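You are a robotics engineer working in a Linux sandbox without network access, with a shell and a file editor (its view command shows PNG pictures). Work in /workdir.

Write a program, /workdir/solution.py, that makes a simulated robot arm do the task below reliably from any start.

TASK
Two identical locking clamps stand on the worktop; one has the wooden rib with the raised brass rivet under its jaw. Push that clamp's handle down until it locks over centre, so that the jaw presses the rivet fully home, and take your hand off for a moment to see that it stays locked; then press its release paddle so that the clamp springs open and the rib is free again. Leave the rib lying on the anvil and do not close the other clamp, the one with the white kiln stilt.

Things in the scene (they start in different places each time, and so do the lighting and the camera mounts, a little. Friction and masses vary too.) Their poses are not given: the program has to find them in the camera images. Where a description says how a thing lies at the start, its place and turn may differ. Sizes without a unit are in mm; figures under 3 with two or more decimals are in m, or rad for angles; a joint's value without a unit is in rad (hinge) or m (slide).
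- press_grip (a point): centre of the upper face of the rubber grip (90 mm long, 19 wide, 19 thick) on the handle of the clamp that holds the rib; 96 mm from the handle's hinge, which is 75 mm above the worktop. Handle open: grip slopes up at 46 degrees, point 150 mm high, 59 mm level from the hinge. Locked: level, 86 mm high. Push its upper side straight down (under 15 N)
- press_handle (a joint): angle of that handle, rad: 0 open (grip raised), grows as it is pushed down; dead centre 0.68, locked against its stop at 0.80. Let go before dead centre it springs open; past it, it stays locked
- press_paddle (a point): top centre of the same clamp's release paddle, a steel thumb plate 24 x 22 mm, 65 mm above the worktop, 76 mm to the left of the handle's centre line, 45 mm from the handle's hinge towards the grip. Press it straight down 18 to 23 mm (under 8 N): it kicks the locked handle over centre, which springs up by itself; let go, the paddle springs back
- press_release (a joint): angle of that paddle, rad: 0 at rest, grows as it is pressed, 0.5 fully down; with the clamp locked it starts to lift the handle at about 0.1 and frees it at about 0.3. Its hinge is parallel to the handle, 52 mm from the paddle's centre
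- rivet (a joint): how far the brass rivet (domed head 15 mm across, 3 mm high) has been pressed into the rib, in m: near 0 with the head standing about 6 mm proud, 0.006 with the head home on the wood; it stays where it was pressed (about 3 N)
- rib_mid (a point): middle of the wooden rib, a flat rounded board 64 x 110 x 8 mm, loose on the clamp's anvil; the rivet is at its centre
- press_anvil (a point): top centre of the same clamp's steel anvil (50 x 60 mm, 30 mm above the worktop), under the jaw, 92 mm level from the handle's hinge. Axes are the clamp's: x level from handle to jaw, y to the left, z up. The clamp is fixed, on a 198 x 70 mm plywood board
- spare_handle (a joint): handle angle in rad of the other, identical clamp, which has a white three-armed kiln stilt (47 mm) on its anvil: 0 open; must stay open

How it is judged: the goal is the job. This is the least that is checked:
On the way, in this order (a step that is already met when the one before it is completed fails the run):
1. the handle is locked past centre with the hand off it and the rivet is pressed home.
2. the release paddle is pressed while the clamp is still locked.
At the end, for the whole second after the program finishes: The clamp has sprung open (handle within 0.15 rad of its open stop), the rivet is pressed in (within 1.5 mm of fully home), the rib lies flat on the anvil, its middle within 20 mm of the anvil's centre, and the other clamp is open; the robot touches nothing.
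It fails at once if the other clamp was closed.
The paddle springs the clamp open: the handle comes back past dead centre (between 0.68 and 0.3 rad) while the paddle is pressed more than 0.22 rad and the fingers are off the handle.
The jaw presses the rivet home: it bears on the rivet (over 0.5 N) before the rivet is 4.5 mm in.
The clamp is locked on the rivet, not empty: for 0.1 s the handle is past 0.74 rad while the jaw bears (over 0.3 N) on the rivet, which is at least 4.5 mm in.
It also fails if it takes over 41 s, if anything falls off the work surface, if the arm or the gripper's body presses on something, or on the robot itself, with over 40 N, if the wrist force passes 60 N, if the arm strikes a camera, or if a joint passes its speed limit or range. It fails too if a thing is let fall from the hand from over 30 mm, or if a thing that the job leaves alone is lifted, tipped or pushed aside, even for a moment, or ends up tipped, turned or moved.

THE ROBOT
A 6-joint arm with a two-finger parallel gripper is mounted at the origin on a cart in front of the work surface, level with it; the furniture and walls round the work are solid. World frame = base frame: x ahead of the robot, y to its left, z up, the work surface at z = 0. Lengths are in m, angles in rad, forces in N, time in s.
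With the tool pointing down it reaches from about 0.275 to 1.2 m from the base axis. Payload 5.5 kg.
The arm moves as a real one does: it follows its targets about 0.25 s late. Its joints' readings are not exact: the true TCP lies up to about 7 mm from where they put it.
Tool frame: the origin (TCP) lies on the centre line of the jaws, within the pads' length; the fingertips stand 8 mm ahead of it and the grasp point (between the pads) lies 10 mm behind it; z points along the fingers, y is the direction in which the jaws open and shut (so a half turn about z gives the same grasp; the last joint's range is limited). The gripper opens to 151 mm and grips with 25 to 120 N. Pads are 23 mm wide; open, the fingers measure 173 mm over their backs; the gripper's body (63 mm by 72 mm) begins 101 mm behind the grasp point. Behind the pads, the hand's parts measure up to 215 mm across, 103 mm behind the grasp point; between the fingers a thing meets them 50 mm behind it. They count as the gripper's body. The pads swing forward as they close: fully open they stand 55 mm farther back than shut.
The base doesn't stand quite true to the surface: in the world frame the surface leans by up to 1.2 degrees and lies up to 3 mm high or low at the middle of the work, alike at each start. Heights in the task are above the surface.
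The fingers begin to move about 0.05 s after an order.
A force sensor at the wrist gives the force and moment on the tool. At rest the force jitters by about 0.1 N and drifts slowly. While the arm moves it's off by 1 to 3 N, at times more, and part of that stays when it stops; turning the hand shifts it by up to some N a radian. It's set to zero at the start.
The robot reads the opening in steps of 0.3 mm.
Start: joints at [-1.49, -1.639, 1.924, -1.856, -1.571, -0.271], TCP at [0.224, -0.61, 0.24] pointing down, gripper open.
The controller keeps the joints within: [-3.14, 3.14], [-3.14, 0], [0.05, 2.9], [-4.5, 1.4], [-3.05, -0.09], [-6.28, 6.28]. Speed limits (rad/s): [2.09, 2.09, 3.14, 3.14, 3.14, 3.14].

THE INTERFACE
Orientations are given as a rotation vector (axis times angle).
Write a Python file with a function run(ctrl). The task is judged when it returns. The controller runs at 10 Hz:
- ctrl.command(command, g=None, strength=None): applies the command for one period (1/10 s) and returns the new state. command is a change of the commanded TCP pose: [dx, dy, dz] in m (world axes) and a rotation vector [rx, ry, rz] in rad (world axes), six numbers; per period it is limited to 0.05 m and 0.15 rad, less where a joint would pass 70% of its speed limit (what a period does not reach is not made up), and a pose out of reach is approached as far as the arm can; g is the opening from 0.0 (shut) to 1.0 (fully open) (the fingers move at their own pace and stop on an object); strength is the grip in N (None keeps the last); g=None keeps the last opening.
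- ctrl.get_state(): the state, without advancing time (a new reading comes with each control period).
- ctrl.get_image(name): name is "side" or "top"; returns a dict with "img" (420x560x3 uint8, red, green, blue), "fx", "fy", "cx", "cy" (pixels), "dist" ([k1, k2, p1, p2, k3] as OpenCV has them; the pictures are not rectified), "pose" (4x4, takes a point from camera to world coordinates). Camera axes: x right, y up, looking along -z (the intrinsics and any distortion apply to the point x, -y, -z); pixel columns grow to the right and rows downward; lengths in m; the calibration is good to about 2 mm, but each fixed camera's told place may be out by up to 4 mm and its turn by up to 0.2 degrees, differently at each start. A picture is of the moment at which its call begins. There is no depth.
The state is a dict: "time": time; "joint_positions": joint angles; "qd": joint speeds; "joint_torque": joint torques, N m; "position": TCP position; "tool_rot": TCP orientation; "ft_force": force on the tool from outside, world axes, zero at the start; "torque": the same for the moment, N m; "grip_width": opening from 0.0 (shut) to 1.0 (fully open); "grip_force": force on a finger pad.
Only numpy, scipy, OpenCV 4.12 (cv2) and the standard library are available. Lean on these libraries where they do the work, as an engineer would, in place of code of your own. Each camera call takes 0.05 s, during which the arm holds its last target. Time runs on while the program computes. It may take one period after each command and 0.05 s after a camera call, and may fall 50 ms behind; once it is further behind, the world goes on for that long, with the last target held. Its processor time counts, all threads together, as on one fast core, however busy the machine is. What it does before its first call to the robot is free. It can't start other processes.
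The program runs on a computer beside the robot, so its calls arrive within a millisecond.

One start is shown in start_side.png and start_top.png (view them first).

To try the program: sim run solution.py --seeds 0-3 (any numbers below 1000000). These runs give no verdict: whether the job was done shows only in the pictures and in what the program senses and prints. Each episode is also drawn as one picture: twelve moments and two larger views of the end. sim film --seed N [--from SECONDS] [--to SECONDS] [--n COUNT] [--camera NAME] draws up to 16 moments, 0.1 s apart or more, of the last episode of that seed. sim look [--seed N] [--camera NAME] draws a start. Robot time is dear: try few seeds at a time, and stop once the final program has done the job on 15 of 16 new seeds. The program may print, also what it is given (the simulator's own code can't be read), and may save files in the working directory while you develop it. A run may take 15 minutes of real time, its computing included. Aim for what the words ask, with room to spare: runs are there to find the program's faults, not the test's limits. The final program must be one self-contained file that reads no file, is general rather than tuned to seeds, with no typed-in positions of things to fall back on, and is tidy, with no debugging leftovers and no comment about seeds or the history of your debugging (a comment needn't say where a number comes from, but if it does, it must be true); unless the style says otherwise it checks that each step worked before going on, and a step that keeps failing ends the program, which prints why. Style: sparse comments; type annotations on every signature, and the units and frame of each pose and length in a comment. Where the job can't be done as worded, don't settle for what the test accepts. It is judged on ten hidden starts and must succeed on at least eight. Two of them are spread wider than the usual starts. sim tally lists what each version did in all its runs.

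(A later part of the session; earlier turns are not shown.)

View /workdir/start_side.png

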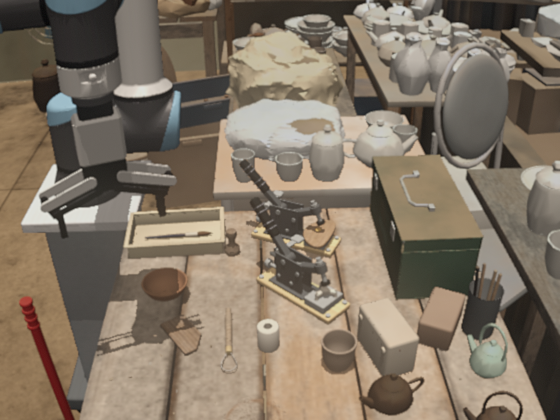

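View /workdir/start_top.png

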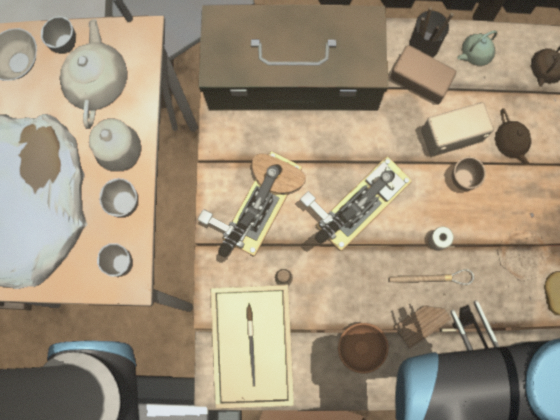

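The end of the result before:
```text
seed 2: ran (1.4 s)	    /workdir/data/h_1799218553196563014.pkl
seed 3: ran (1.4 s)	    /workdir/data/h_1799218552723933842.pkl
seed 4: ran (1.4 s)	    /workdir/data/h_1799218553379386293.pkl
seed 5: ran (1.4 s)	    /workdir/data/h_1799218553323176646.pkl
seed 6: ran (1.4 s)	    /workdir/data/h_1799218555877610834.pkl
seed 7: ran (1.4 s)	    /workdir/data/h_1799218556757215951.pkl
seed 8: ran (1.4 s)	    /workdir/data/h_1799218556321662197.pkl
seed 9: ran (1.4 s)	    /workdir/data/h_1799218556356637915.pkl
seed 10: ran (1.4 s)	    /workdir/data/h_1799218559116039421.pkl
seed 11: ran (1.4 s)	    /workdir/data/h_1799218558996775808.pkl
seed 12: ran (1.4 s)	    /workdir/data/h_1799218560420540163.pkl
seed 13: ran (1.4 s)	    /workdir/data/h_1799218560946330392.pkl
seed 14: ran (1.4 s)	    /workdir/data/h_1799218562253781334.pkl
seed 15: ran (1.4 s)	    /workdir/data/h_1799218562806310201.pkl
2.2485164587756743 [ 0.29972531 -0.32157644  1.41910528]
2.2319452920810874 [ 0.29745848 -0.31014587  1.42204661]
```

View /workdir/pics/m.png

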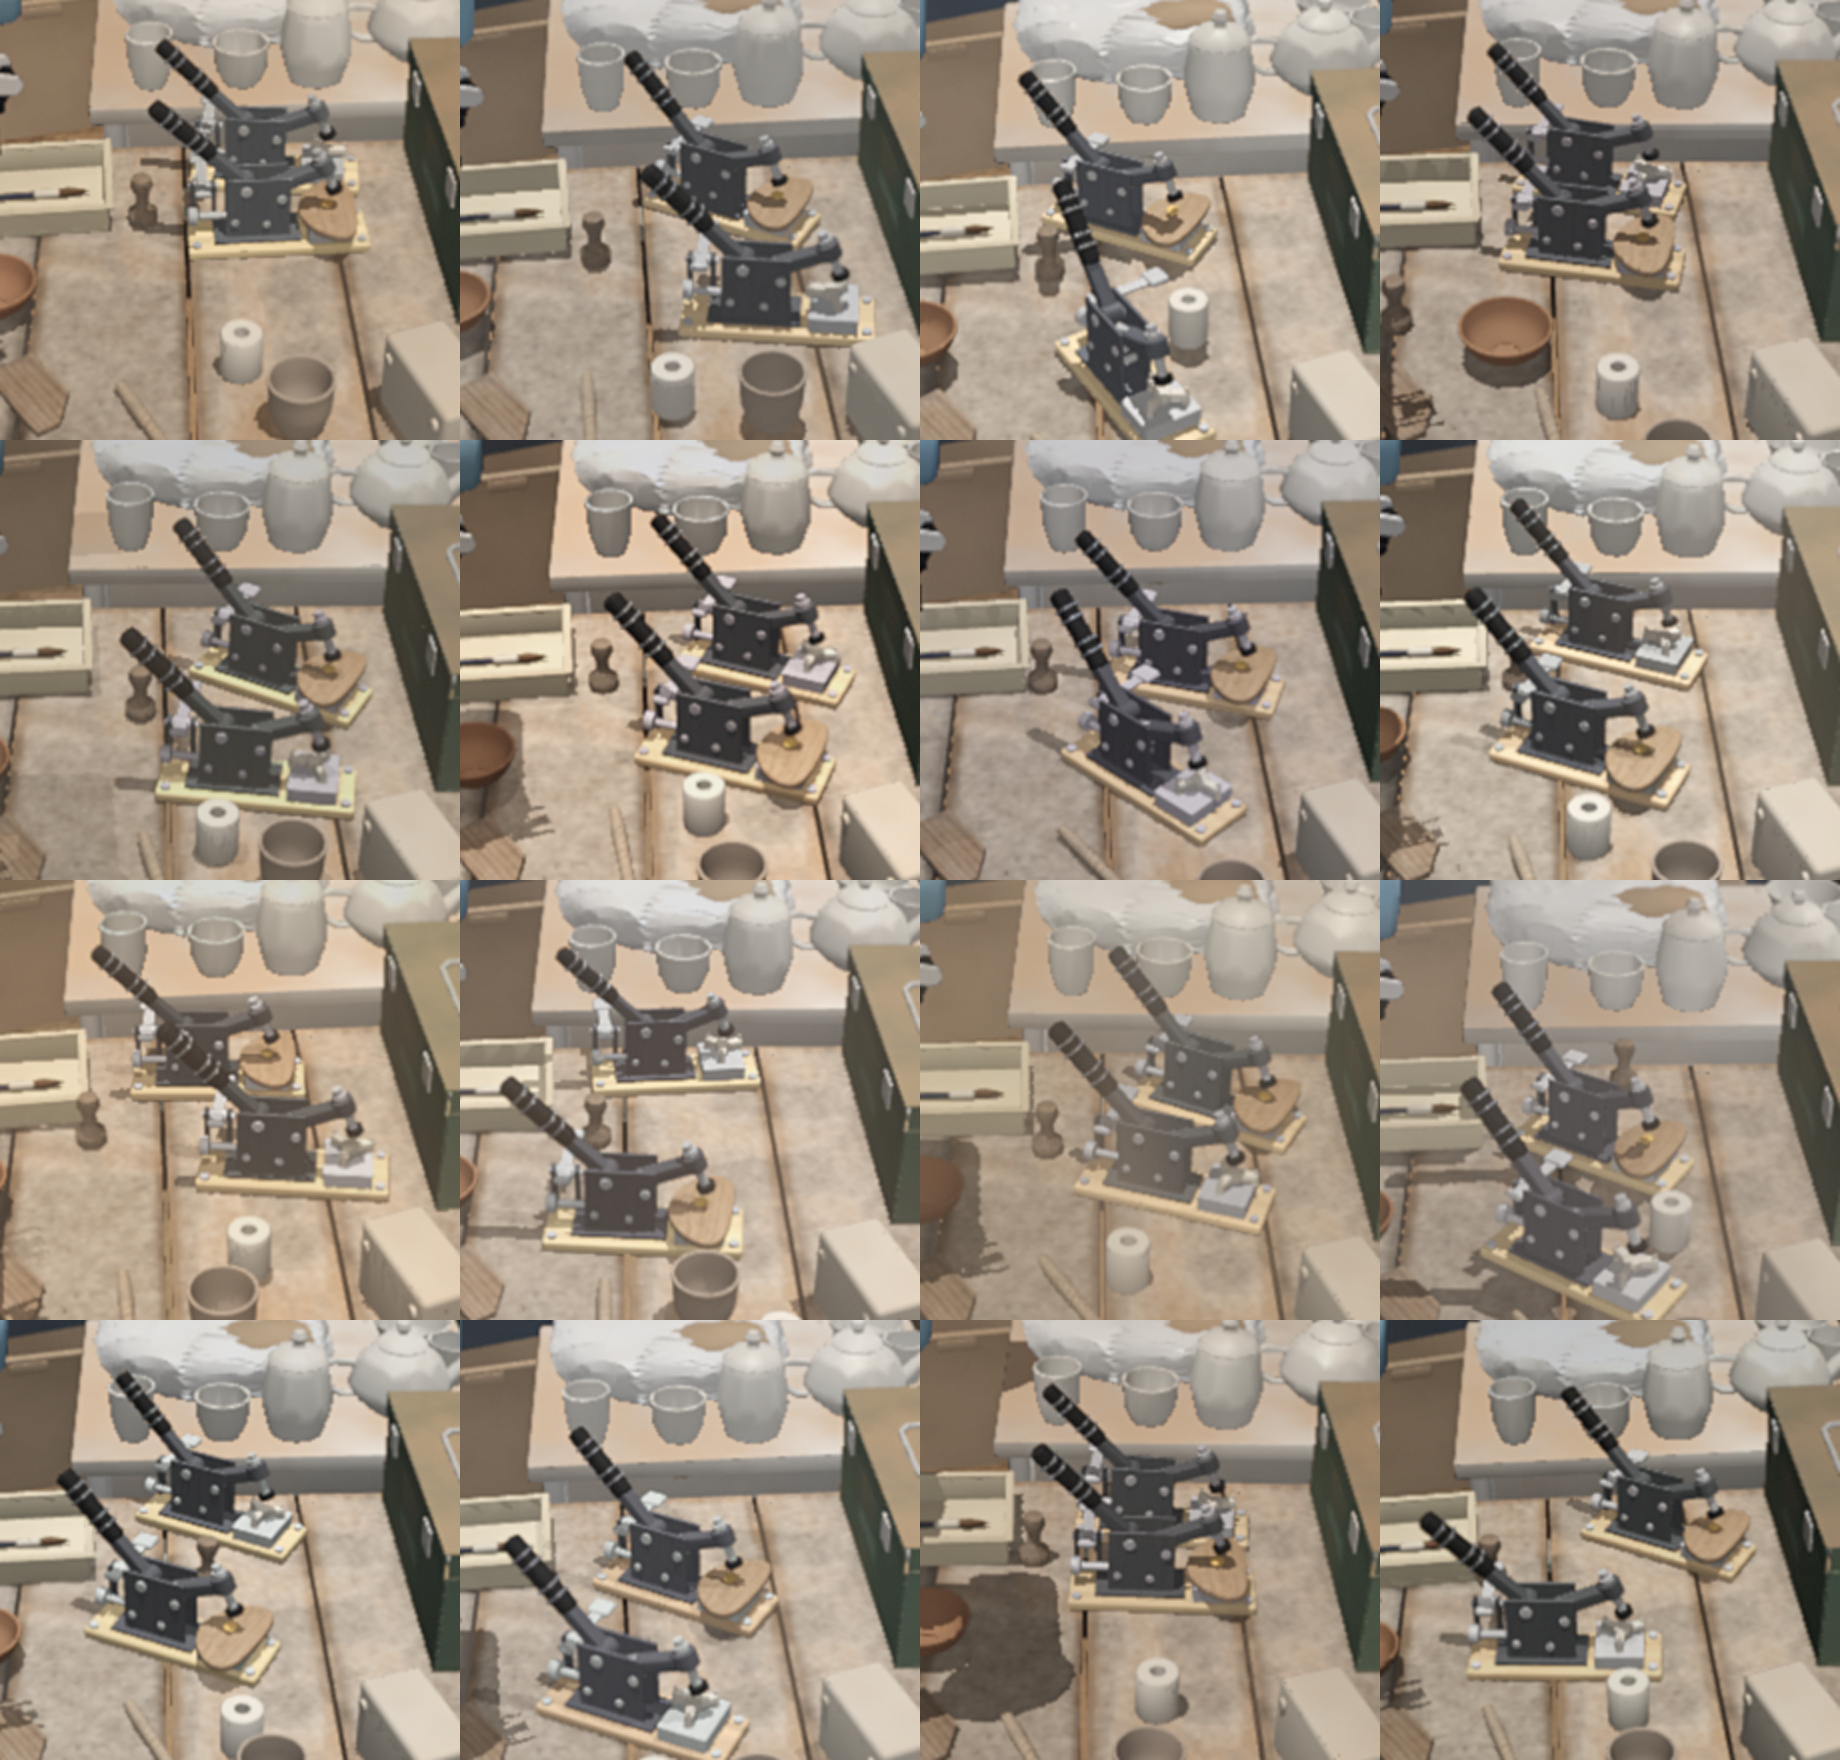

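```bash
cd /workdir; mv data/s0.pkl data/t; mv data/s1.pkl data/s0.pkl; mv data/t data/s1.pkl; rm data/g_*
cat > dev.py <<'E'
import numpy as np, cv2, pickle, time
from scipy import ndimage, optimize
def load(s): return pickle.load(open(f'/workdir/data/s{s}.pkl','rb'))
def proj(c,P):
    T=c['pose']; q=(P-T[:3,3])@T[:3,:3]
    x=q[...,0]/-q[...,2]; y=q[...,1]/q[...,2]
    k=1+c['dist'][0]*(x*x+y*y)
    return np.stack([c['fx']*x*k+c['cx'],c['fy']*y*k+c['cy']],-1)
def place(p,L):
    c,s=np.cos(p[2]),np.sin(p[2])
    return L@np.array([[c,s,0],[-s,c,0],[0,0,1]])+[p[0],p[1],p[3] if len(p)>3 else 0]
def samp(im,uv): return cv2.remap(im,uv.astype(np.float32),None,cv2.INTER_LINEAR,borderMode=cv2.BORDER_REPLICATE)
dark=np.array([(x,0,.075-x*1.03+.012) for x in np.arange(-.085,-.02,.01)]+[(x,y,.085) for x in (0,.02,.04) for y in(-.012,.012)]+[(x,0,.095) for x in (.06,.07)])
bright=np.array([(-.045+a,.076+b,.065) for a in(-.006,.006) for b in(-.006,.006)]+[(-.045,y,.06) for y in (.04,.05,.06)])
ring=np.array([(x,y,.012) for x in np.arange(-.01,.11,.02) for y in (-.05,.05)]+[(x,0,.012) for x in (.13,)]+[(-.085,y,.17) for y in(-.025,.025)])
def coarse(c):
    im=c['img'].astype(np.float32); g=im.max(2); w=im.min(2)
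    g=cv2.GaussianBlur(g,(0,0),1.2); w=cv2.GaussianBlur(w,(0,0),1.2)
    X,Y=np.meshgrid(np.arange(.25,.9,.005),np.arange(-.8,.15,.005))
    P=np.stack([X,Y,0*X+.085],-1); v=samp(g,proj(c,P)); P=P[v<np.percentile(v,25)]; P[:,2]=0
    out=[]
    for a in np.radians(np.arange(-180,180,6)):
        f=lambda im,L: samp(im,proj(c,P[:,None]+place((0,0,a),L)))
        d=f(g,dark); s=f(g,ring).mean(1)+f(w,bright).mean(1)-2*d.mean(1)-d.std(1)
        out.append(np.c_[P[:,:2],0*s+a,s])
    out=np.vstack(out); res=[]
    for i in range(3):
        b=out[out[:,3].argmax()]; res.append(b); out=out[np.hypot(*(out[:,:2]-b[:2]).T)>.08]
    return np.array(res)
if __name__=='__main__':
    R={}
    for s in range(16):
        t=time.time(); R[s]=coarse(load(s)['top']); print(s,round(time.time()-t,2),R[s].round(3).tolist())
    pickle.dump(R,open('data/coarse.pkl','wb'))
E
python3 dev.py
cat > avg.py <<'E'
from dev import *
R=pickle.load(open('data/coarse.pkl','rb'))
X,Y=np.meshgrid(np.arange(-.13,.16,.0005),np.arange(.11,-.07,-.0005))
ims=[]
for s in range(6):
  c=load(s)['top']
  for p in R[s][:2]:
    im=cv2.remap(c['img'],proj(c,place(p[:3],np.stack([X,Y,0*X+.065],-1))).astype(np.float32),None,cv2.INTER_CUBIC); ims.append(im[...,::-1])
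cv2.imwrite('pics/m.png',np.vstack([np.hstack(ims[i*3:i*3+3]) for i in range(4)]))
E
python3 avg.py
```

View /workdir/pics/m.png

```text
0 0.83 [[0.53, -0.23, -0.628, 240.309], [0.725, -0.4, 1.466, 232.515], [0.555, -0.445, -0.209, 202.862]]
1 0.55 [[0.72, -0.39, 1.466, 210.463], [0.72, -0.305, 1.361, 201.261], [0.53, -0.2, -0.105, 198.895]]
2 0.54 [[0.73, -0.305, 1.361, 232.946], [0.73, -0.395, 1.361, 232.51], [0.47, -0.22, -0.628, 218.298]]
3 0.51 [[0.475, -0.195, -0.419, 244.528], [0.725, -0.31, 1.361, 215.848], [0.725, -0.4, 1.466, 215.66]]
4 0.51 [[0.545, -0.28, -0.628, 248.234], [0.72, -0.395, 1.361, 234.335], [0.515, -0.465, -0.105, 232.154]]
5 0.54 [[0.56, -0.265, -0.524, 260.298], [0.72, -0.305, 1.257, 257.886], [0.515, -0.43, -0.419, 241.934]]
6 0.53 [[0.525, -0.3, -0.419, 199.818], [0.48, -0.455, -0.838, 189.851], [0.725, -0.4, 1.466, 188.128]]
7 0.53 [[0.5, -0.23, -0.419, 231.688], [0.46, -0.43, -0.419, 220.736], [0.725, -0.395, 1.466, 218.179]]
8 0.51 [[0.72, -0.385, 1.257, 266.22], [0.49, -0.245, -0.105, 251.096], [0.555, -0.415, -0.209, 232.106]]
9 0.51 [[0.49, -0.205, 0.105, 238.307], [0.73, -0.395, 1.361, 229.349], [0.73, -0.305, 1.361, 228.279]]
10 0.51 [[0.505, -0.395, -0.314, 199.95], [0.725, -0.395, 1.361, 192.432], [0.555, -0.25, -0.524, 191.511]]
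11 0.53 [[0.465, -0.305, -0.628, 220.081], [0.72, -0.31, 1.361, 214.865], [0.72, -0.395, 1.361, 212.33]]
12 0.52 [[0.485, -0.185, -0.628, 268.164], [0.725, -0.305, 1.361, 233.583], [0.725, -0.395, 1.466, 229.183]]
13 0.52 [[0.5, -0.325, -0.524, 214.793], [0.445, -0.53, -0.419, 213.247], [0.725, -0.395, 1.466, 183.797]]
14 0.49 [[0.51, -0.23, -0.105, 243.419], [0.505, -0.35, 0.0, 239.032], [0.725, -0.3, 1.361, 196.202]]
15 0.48 [[0.56, -0.23, -0.628, 228.376], [0.44, -0.445, 0.0, 220.773], [0.725, -0.395, 1.466, 208.275]]
```

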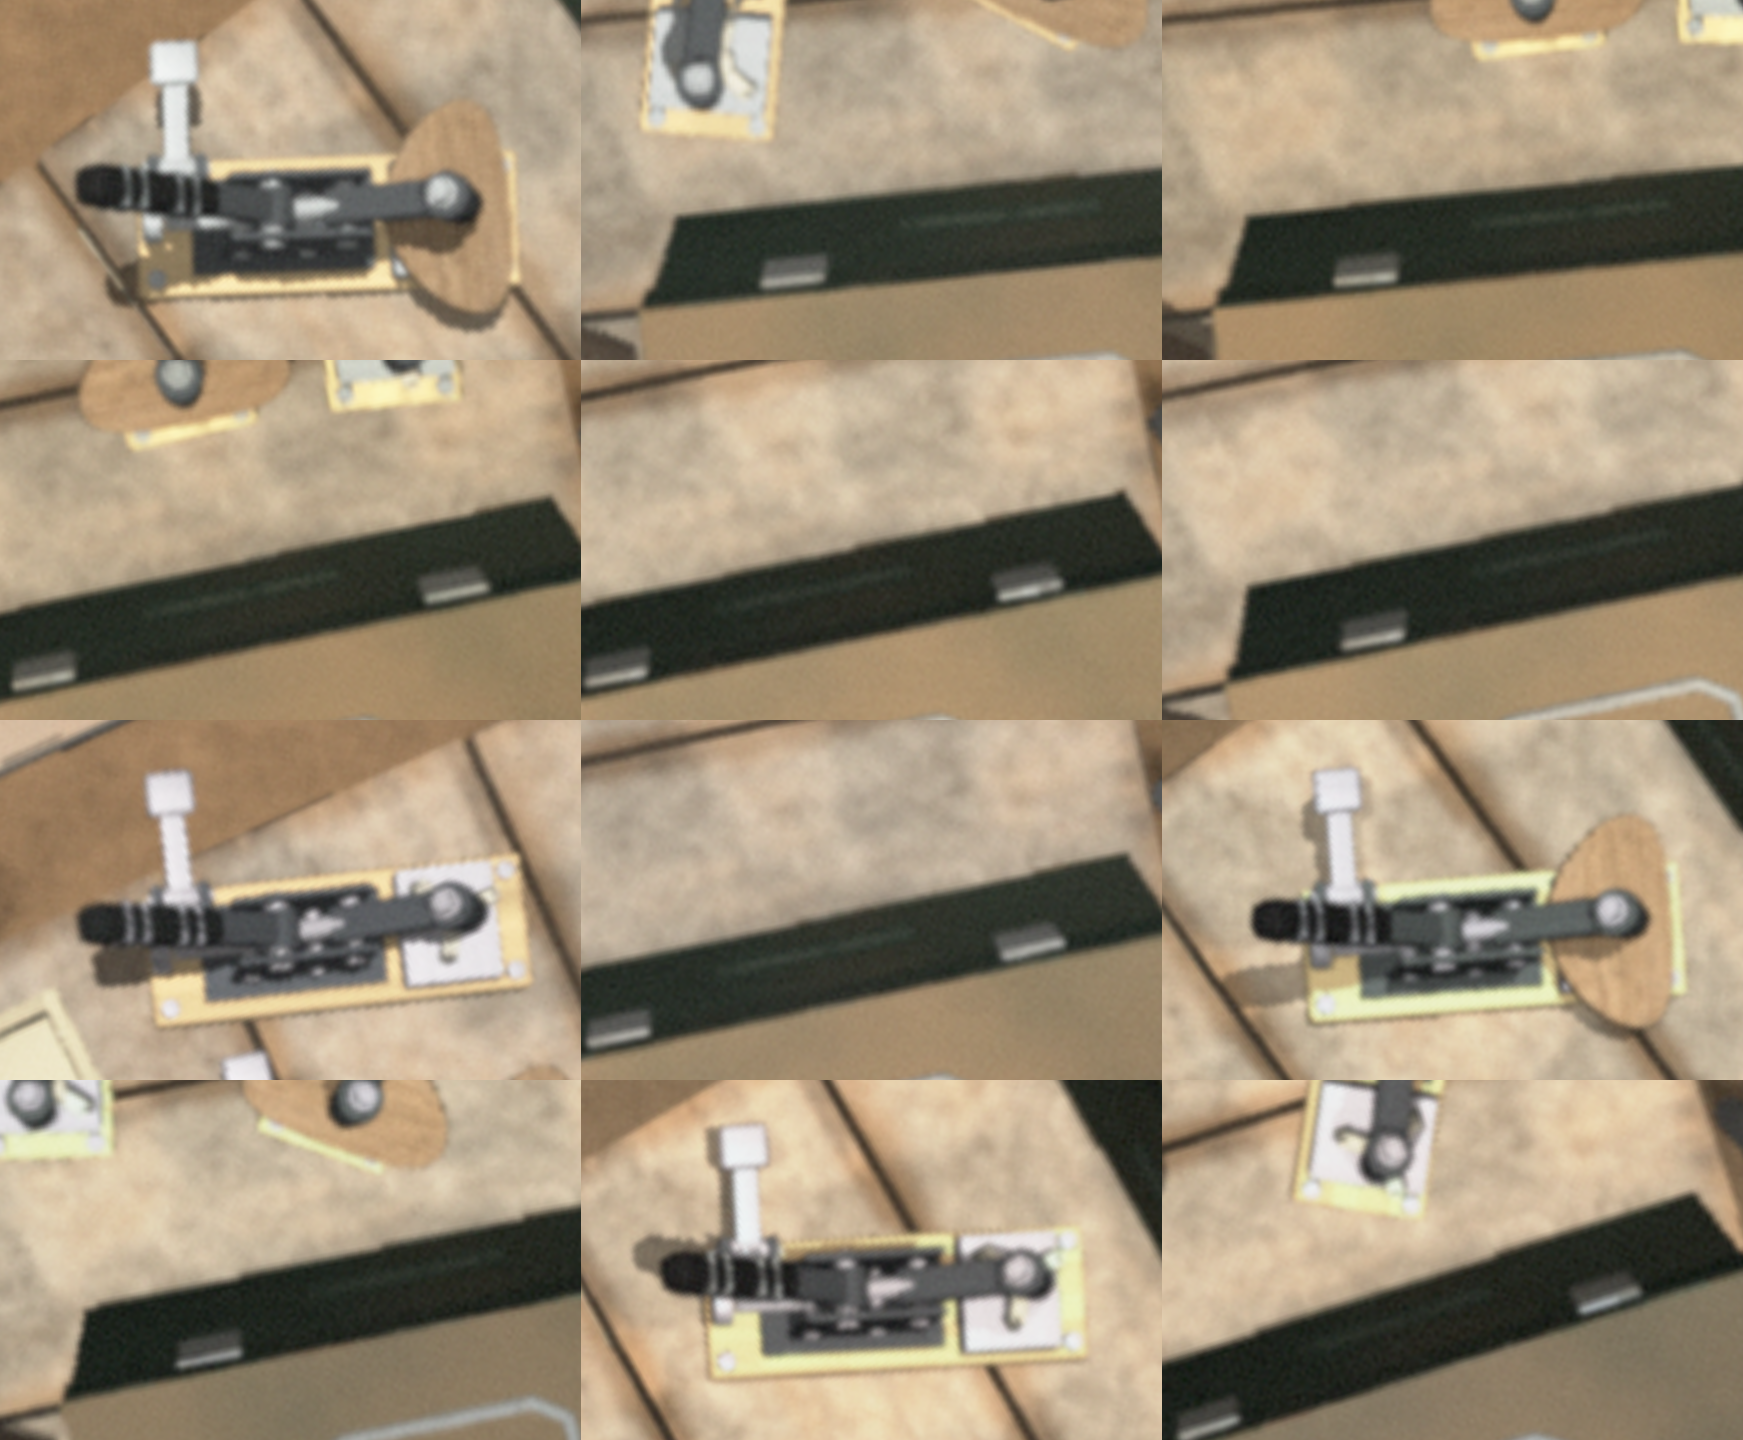

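```bash
cd /workdir; cat > dev2.py <<'E'
from dev import *
SPINE=np.array([(x,0,.087-1.03*x) for x in np.arange(-.085,-.02,.01)]+[(x,y,.085) for x in (0,.02,.04) for y in(-.012,.012)]+[(x,0,.095) for x in (.06,.07)])
PAD=np.array([(-.045+a,.076+b,.065) for a in(-.005,.005) for b in(-.005,.005)]+[(-.045,y,.06) for y in (.04,.05,.06)])
AROUND=np.array([(-.045+a,y,.065) for a in(-.022,.022) for y in(.05,.065,.08)]+[(-.045,.1,.065)])
FL=np.array([(x,.045,.012) for x in np.arange(-.01,.12,.02)]+[(-.085,.027,.17)])
def coarse(c):
    im=cv2.GaussianBlur(c['img'].astype(np.float32),(0,0),1.2); g=im.max(2); w=im.min(2)
    X,Y=np.meshgrid(np.arange(.25,.9,.005),np.arange(-.8,.15,.005))
    P=np.stack([X,Y,0*X+.085],-1); v=samp(g,proj(c,P)); P=P[v<np.percentile(v,25)]; P[:,2]=0
    out=[]
    for a in np.radians(np.arange(-180,180,5)):
        f=lambda im,L: samp(im,proj(c,P[:,None]+place((0,0,a),L)))
        d=f(g,SPINE); d=d.mean(1)+.5*d.std(1); pw=f(w,PAD)
        t=np.clip([f(g,FL).mean(1)-d,f(g,FL*[1,-1,1]).mean(1)-d,pw.mean(1)-.5*pw.std(1)-f(w,AROUND).mean(1)],0,None)
        s=np.cbrt(t.prod(0))
        out.append(np.c_[P[:,:2],0*s+a,s])
    out=np.vstack(out); res=[]
    for i in range(3):
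        b=out[out[:,3].argmax()]; res.append(b); out=out[np.hypot(*(out[:,:2]-b[:2]).T)>.08]
    return np.array(res)
def seg(a,b,n,ch,k):
    P=np.linspace(a,b,k); return np.c_[P,np.tile(n,(k,1)),np.full(k,ch)]
# outward normal; ch 0 = white inside, 1 = dark inside
def grip(r,y): 
    a=.8; return (-r*np.cos(a),y,.075+r*np.sin(a))
E=[]
for sg in (-1,1):
    E+=[seg((-.045+sg*.012,.068,.065),(-.045+sg*.012,.084,.065),(sg,0,0),0,5),
        seg((-.045+sg*.006,.036,.061),(-.045+sg*.006,.06,.061),(sg,0,0),0,5),
        seg(grip(.11,sg*.0105),grip(.135,sg*.0105),(0,sg,0),1,6),
        seg((.055,sg*.0095,.085),(.075,sg*.0095,.09),(0,sg,0),1,6)]
E+=[seg((-.054,.087,.065),(-.036,.087,.065),(0,1,0),0,5)]
E=np.vstack(E)
def refine(c,p,E):
    im=c['img'].astype(np.float32)
    for sig in (1.5,.7):
        b=cv2.GaussianBlur(im,(0,0),sig); F=np.dstack([b.min(2),-b.max(2),b[...,1]-b[...,2]])
        h=sig*.002
        def cost(q):
            q=q*[.001,.001,.01]
            uv=proj(c,place(q,np.stack([E[:,:3]-h*E[:,3:6],E[:,:3]+h*E[:,3:6]])))
            v=ndimage.map_coordinates(F,[uv[...,1],uv[...,0],np.tile(E[:,6],(2,1))],order=1)
            return -(v[0]-v[1]).mean()
        q=p[:3]/[.001,.001,.01]
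        r=optimize.minimize(cost,q,method='Nelder-Mead',options=dict(initial_simplex=q+np.vstack([np.zeros(3),2*np.eye(3)]),xatol=.05,fatol=.05))
        p=r.x*[.001,.001,.01]
    return p,-r.fun
if __name__=='__main__':
    R={}
    for s in range(16):
        c=load(s)['top'];t=time.time(); r=coarse(c); f=[refine(c,p,E) for p in r]; R[s]=[x[0] for x in f]
        print(s,round(time.time()-t,2),r[:,3].round(),[round(x[1]) for x in f],(np.array(R[s])-r[:,:3])[:2].round(3).tolist())
    pickle.dump(R,open('data/coarse.pkl','wb'))
    X,Y=np.meshgrid(np.arange(-.12,.16,.00033333),np.arange(.10,-.07,-.00033333))
    out=[]
    for z in (.012,.03,.065,.09,.12,.17):
        ims=[cv2.remap(load(s)['top']['img'],proj(load(s)['top'],place(p[:3],np.stack([X,Y,0*X+z],-1))).astype(np.float32),None,cv2.INTER_CUBIC) for s in range(16) for p in R[s][:2]]
        m=np.mean(ims,0).astype(np.uint8)[...,::-1].copy()
        for x in range(-120,160,20): cv2.line(m,((x+120)*3,0),((x+120)*3,12),(255,0,0)); cv2.putText(m,str(x),((x+120)*3,24),0,.4,(255,0,0))
        for y in range(-60,100,20): cv2.line(m,(0,(100-y)*3),(12,(100-y)*3),(255,0,0)); cv2.putText(m,str(y),(14,(100-y)*3),0,.4,(255,0,0))
        out.append(m[:510,:840])
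    cv2.imwrite('pics/m.png',np.vstack([np.hstack(out[i*2:i*2+2]) for i in range(3)]))
E
python3 dev2.py
```

View /workdir/pics/m.png

```text
0 1.21 [105.  80.  63.] [51, 41, 16] [[0.011, 0.001, 0.104], [-0.002, 0.0, -0.011]]
1 0.82 [94. 85. 50.] [36, 28, 13] [[-0.001, -0.001, -0.032], [0.0, 0.001, 0.004]]
2 0.87 [84. 80. 54.] [61, 31, 15] [[0.006, -0.003, 0.071], [0.004, -0.003, 0.021]]
3 0.81 [113.  90.  50.] [49, 56, 14] [[0.008, -0.001, 0.122], [-0.001, -0.004, -0.042]]
4 0.79 [99. 86. 69.] [51, 48, 12] [[-0.001, 0.003, -0.001], [-0.002, 0.002, -0.029]]
5 0.8 [95. 92. 73.] [45, 37, 13] [[-0.003, 0.003, -0.027], [0.002, 0.003, 0.013]]
6 0.83 [79. 79. 45.] [35, 36, 9] [[0.005, 0.001, 0.081], [-0.003, 0.001, -0.031]]
7 0.82 [102.  89.  50.] [52, 48, 18] [[0.009, -0.002, 0.095], [-0.002, 0.002, -0.011]]
8 0.84 [107.  89.  82.] [57, 52, 19] [[-0.001, -0.001, -0.003], [-0.003, -0.0, -0.0]]
9 0.82 [119.  94.  66.] [51, 45, 12] [[-0.001, -0.0, -0.024], [-0.003, -0.002, -0.005]]
10 0.85 [85. 76. 47.] [33, 35, 13] [[0.003, 0.006, 0.0], [-0.0, 0.003, 0.022]]
11 0.85 [82. 66. 55.] [55, 51, 10] [[0.003, -0.001, 0.029], [0.007, -0.003, 0.074]]
12 0.86 [125.  92.  62.] [62, 55, 12] [[0.01, -0.002, 0.083], [-0.003, -0.002, -0.05]]
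13 0.84 [92. 84. 43.] [54, 39, 12] [[-0.004, 0.001, -0.061], [-0.003, 0.002, -0.043]]
14 0.84 [111.  95.  58.] [55, 58, 8] [[-0.006, -0.003, -0.101], [-0.001, -0.002, -0.028]]
15 0.84 [96. 89. 61.] [47, 49, 13] [[0.002, -0.001, 0.043], [-0.003, -0.004, -0.086]]
```

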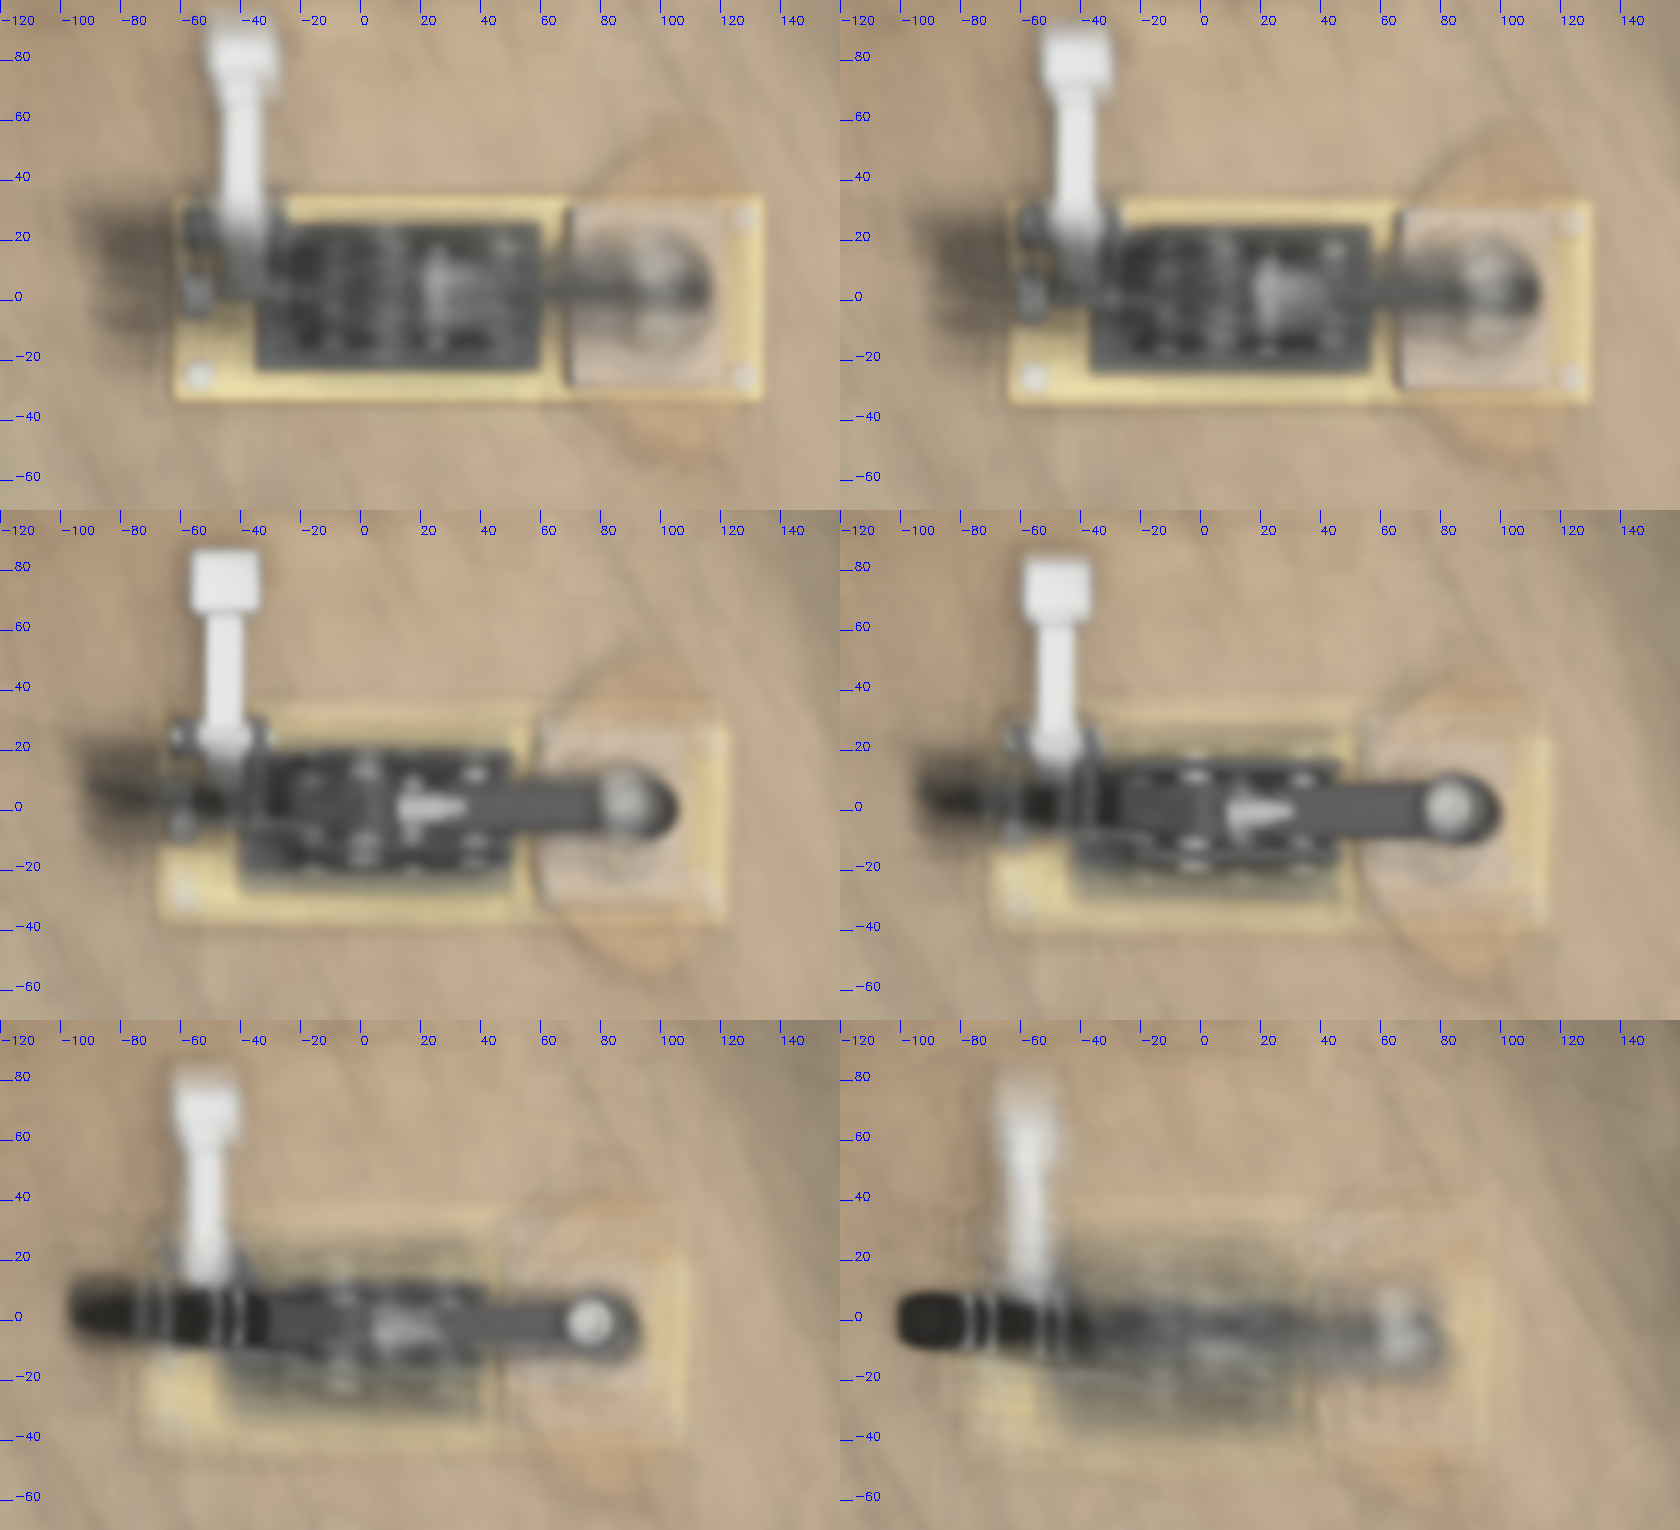

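```bash
cd /workdir; cat > ex1.py <<'E'
import numpy as np, pickle
from scipy.spatial.transform import Rotation as R
def run(ctrl):
    p=pickle.load(open('/workdir/data/coarse.pkl','rb'))[0][0]
    Rc=R.from_euler('z',p[2]); W=lambda l: Rc.apply(l)+[p[0],p[1],0]
    s=ctrl.get_state(); T=[s['position'].copy(),R.from_rotvec(s['tool_rot'])]; log=[]; pics={}
    def cmd(P,Q=None):
        Q=T[1] if Q is None else Q
        s=ctrl.command(np.r_[P-T[0],(Q*T[1].inv()).as_rotvec()],g=0.0,strength=60); T[:]=[P,Q]; log.append((P,s)); return s
    def go(P,Q,t,w=5):
        a,b=T; n=int(t*10); rv=(Q*b.inv()).as_rotvec()
        for i in range(1,n+1):
            u=.5-.5*np.cos(np.pi*i/n); cmd(a+u*(P-a),R.from_rotvec(u*rv)*b)
        for i in range(w): s=cmd(P)
        return s
    def snap(k): pics[k]=({n:ctrl.get_image(n) for n in('top','side')},ctrl.get_state())
    Q=R.from_euler('z',p[2]-np.pi/2)*R.from_euler('x',np.pi)
    snap('start')
    go(W([-.07,0,.26]),Q,3); snap('high')
    def arc(a,r=.1): return W([-r*np.cos(a)+.011*np.sin(a)+.011,0,.075+r*np.sin(a)+.011*np.cos(a)+.008])
    s=go(arc(.8)+[0,0,.025],Q,1); snap('hover'); f0=s['ft_force']
    go(arc(.8),Q,1,0)
    for a in np.arange(.8,-.12,-.015):
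        s=cmd(arc(a))
        if np.linalg.norm(s['ft_force']-f0)>20: break
    snap('down')
    go(T[0]+[0,0,.06],Q,1); snap('locked')
    go(W([-.045,.076,.15]),Q,1,0); s=go(W([-.045,.076,.09]),Q,1); snap('pad'); f0=s['ft_force']
    for z in np.arange(.09,.045,-.001):
        s=cmd(W([-.045,.076,z]))
        if np.linalg.norm(s['ft_force']-f0)>12: break
    snap('pdown')
    go(W([-.045,.076,.25]),Q,1.5); snap('end')
    pickle.dump((log,pics,p),open('/workdir/data/ex1.pkl','wb'))
E
sim run ex1.py --seeds 0; ls -t pics | head -3
python3 - <<'E'
import pickle,numpy as np,cv2
from scipy.spatial.transform import Rotation as R
from dev import proj
log,pics,p=pickle.load(open('data/ex1.pkl','rb')); Ri=R.from_euler('z',-p[2])
np.set_printoptions(suppress=True,precision=1,linewidth=150)
for P,s in log[30:]: print(round(s['time'],2),Ri.apply(P-[*p[:2],0])*1e3,Ri.apply(s['position']-[*p[:2],0])*1e3,Ri.apply(s['ft_force']),round(s['grip_width'],3))
o=[]
for k in ['high','hover','down','locked','pad','pdown']:
    d,s=pics[k]; c=d['side']; im=cv2.resize(c['img'][70:270,170:370,::-1],None,fx=3,fy=3,interpolation=cv2.INTER_CUBIC)
    uv=(proj(c,s['position']-[0,0,.008])-[170,70]+.5)*3; cv2.circle(im,tuple(uv.astype(int)),3,(0,0,255),-1); o.append(im)
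cv2.imwrite('pics/m.png',np.vstack([np.hstack(o[:3]),np.hstack(o[3:])]))
E
```

View /workdir/pics/m.png

```text
seed 0: stopped at 6.30 s: the program stopped with an error, or used up its computing time (6.3 s)
  peaks (forces smoothed over 0.04 s; joint_speed as a share of its limit): {'wrist_N': 0.55, 'joint_speed': 0.29}
  printed:
    Traceback (most recent call last):
      File "/workdir/ex1.py", line 22, in run
        go(arc(.8),Q,1,0)
        ~~^^^^^^^^^^^^^^^
      File "/workdir/ex1.py", line 15, in go
        return s
               ^
    UnboundLocalError: cannot access local variable 's' where it is not associated with a value
seed 0 drawn, picture: /workdir/pics/film_17_0.png
1 run
film_17_0.png
m.png
b.png
Traceback (most recent call last):
  File "<stdin>", line 4, in <module>
FileNotFoundError: [Errno 2] No such file or directory: 'data/ex1.pkl'
```

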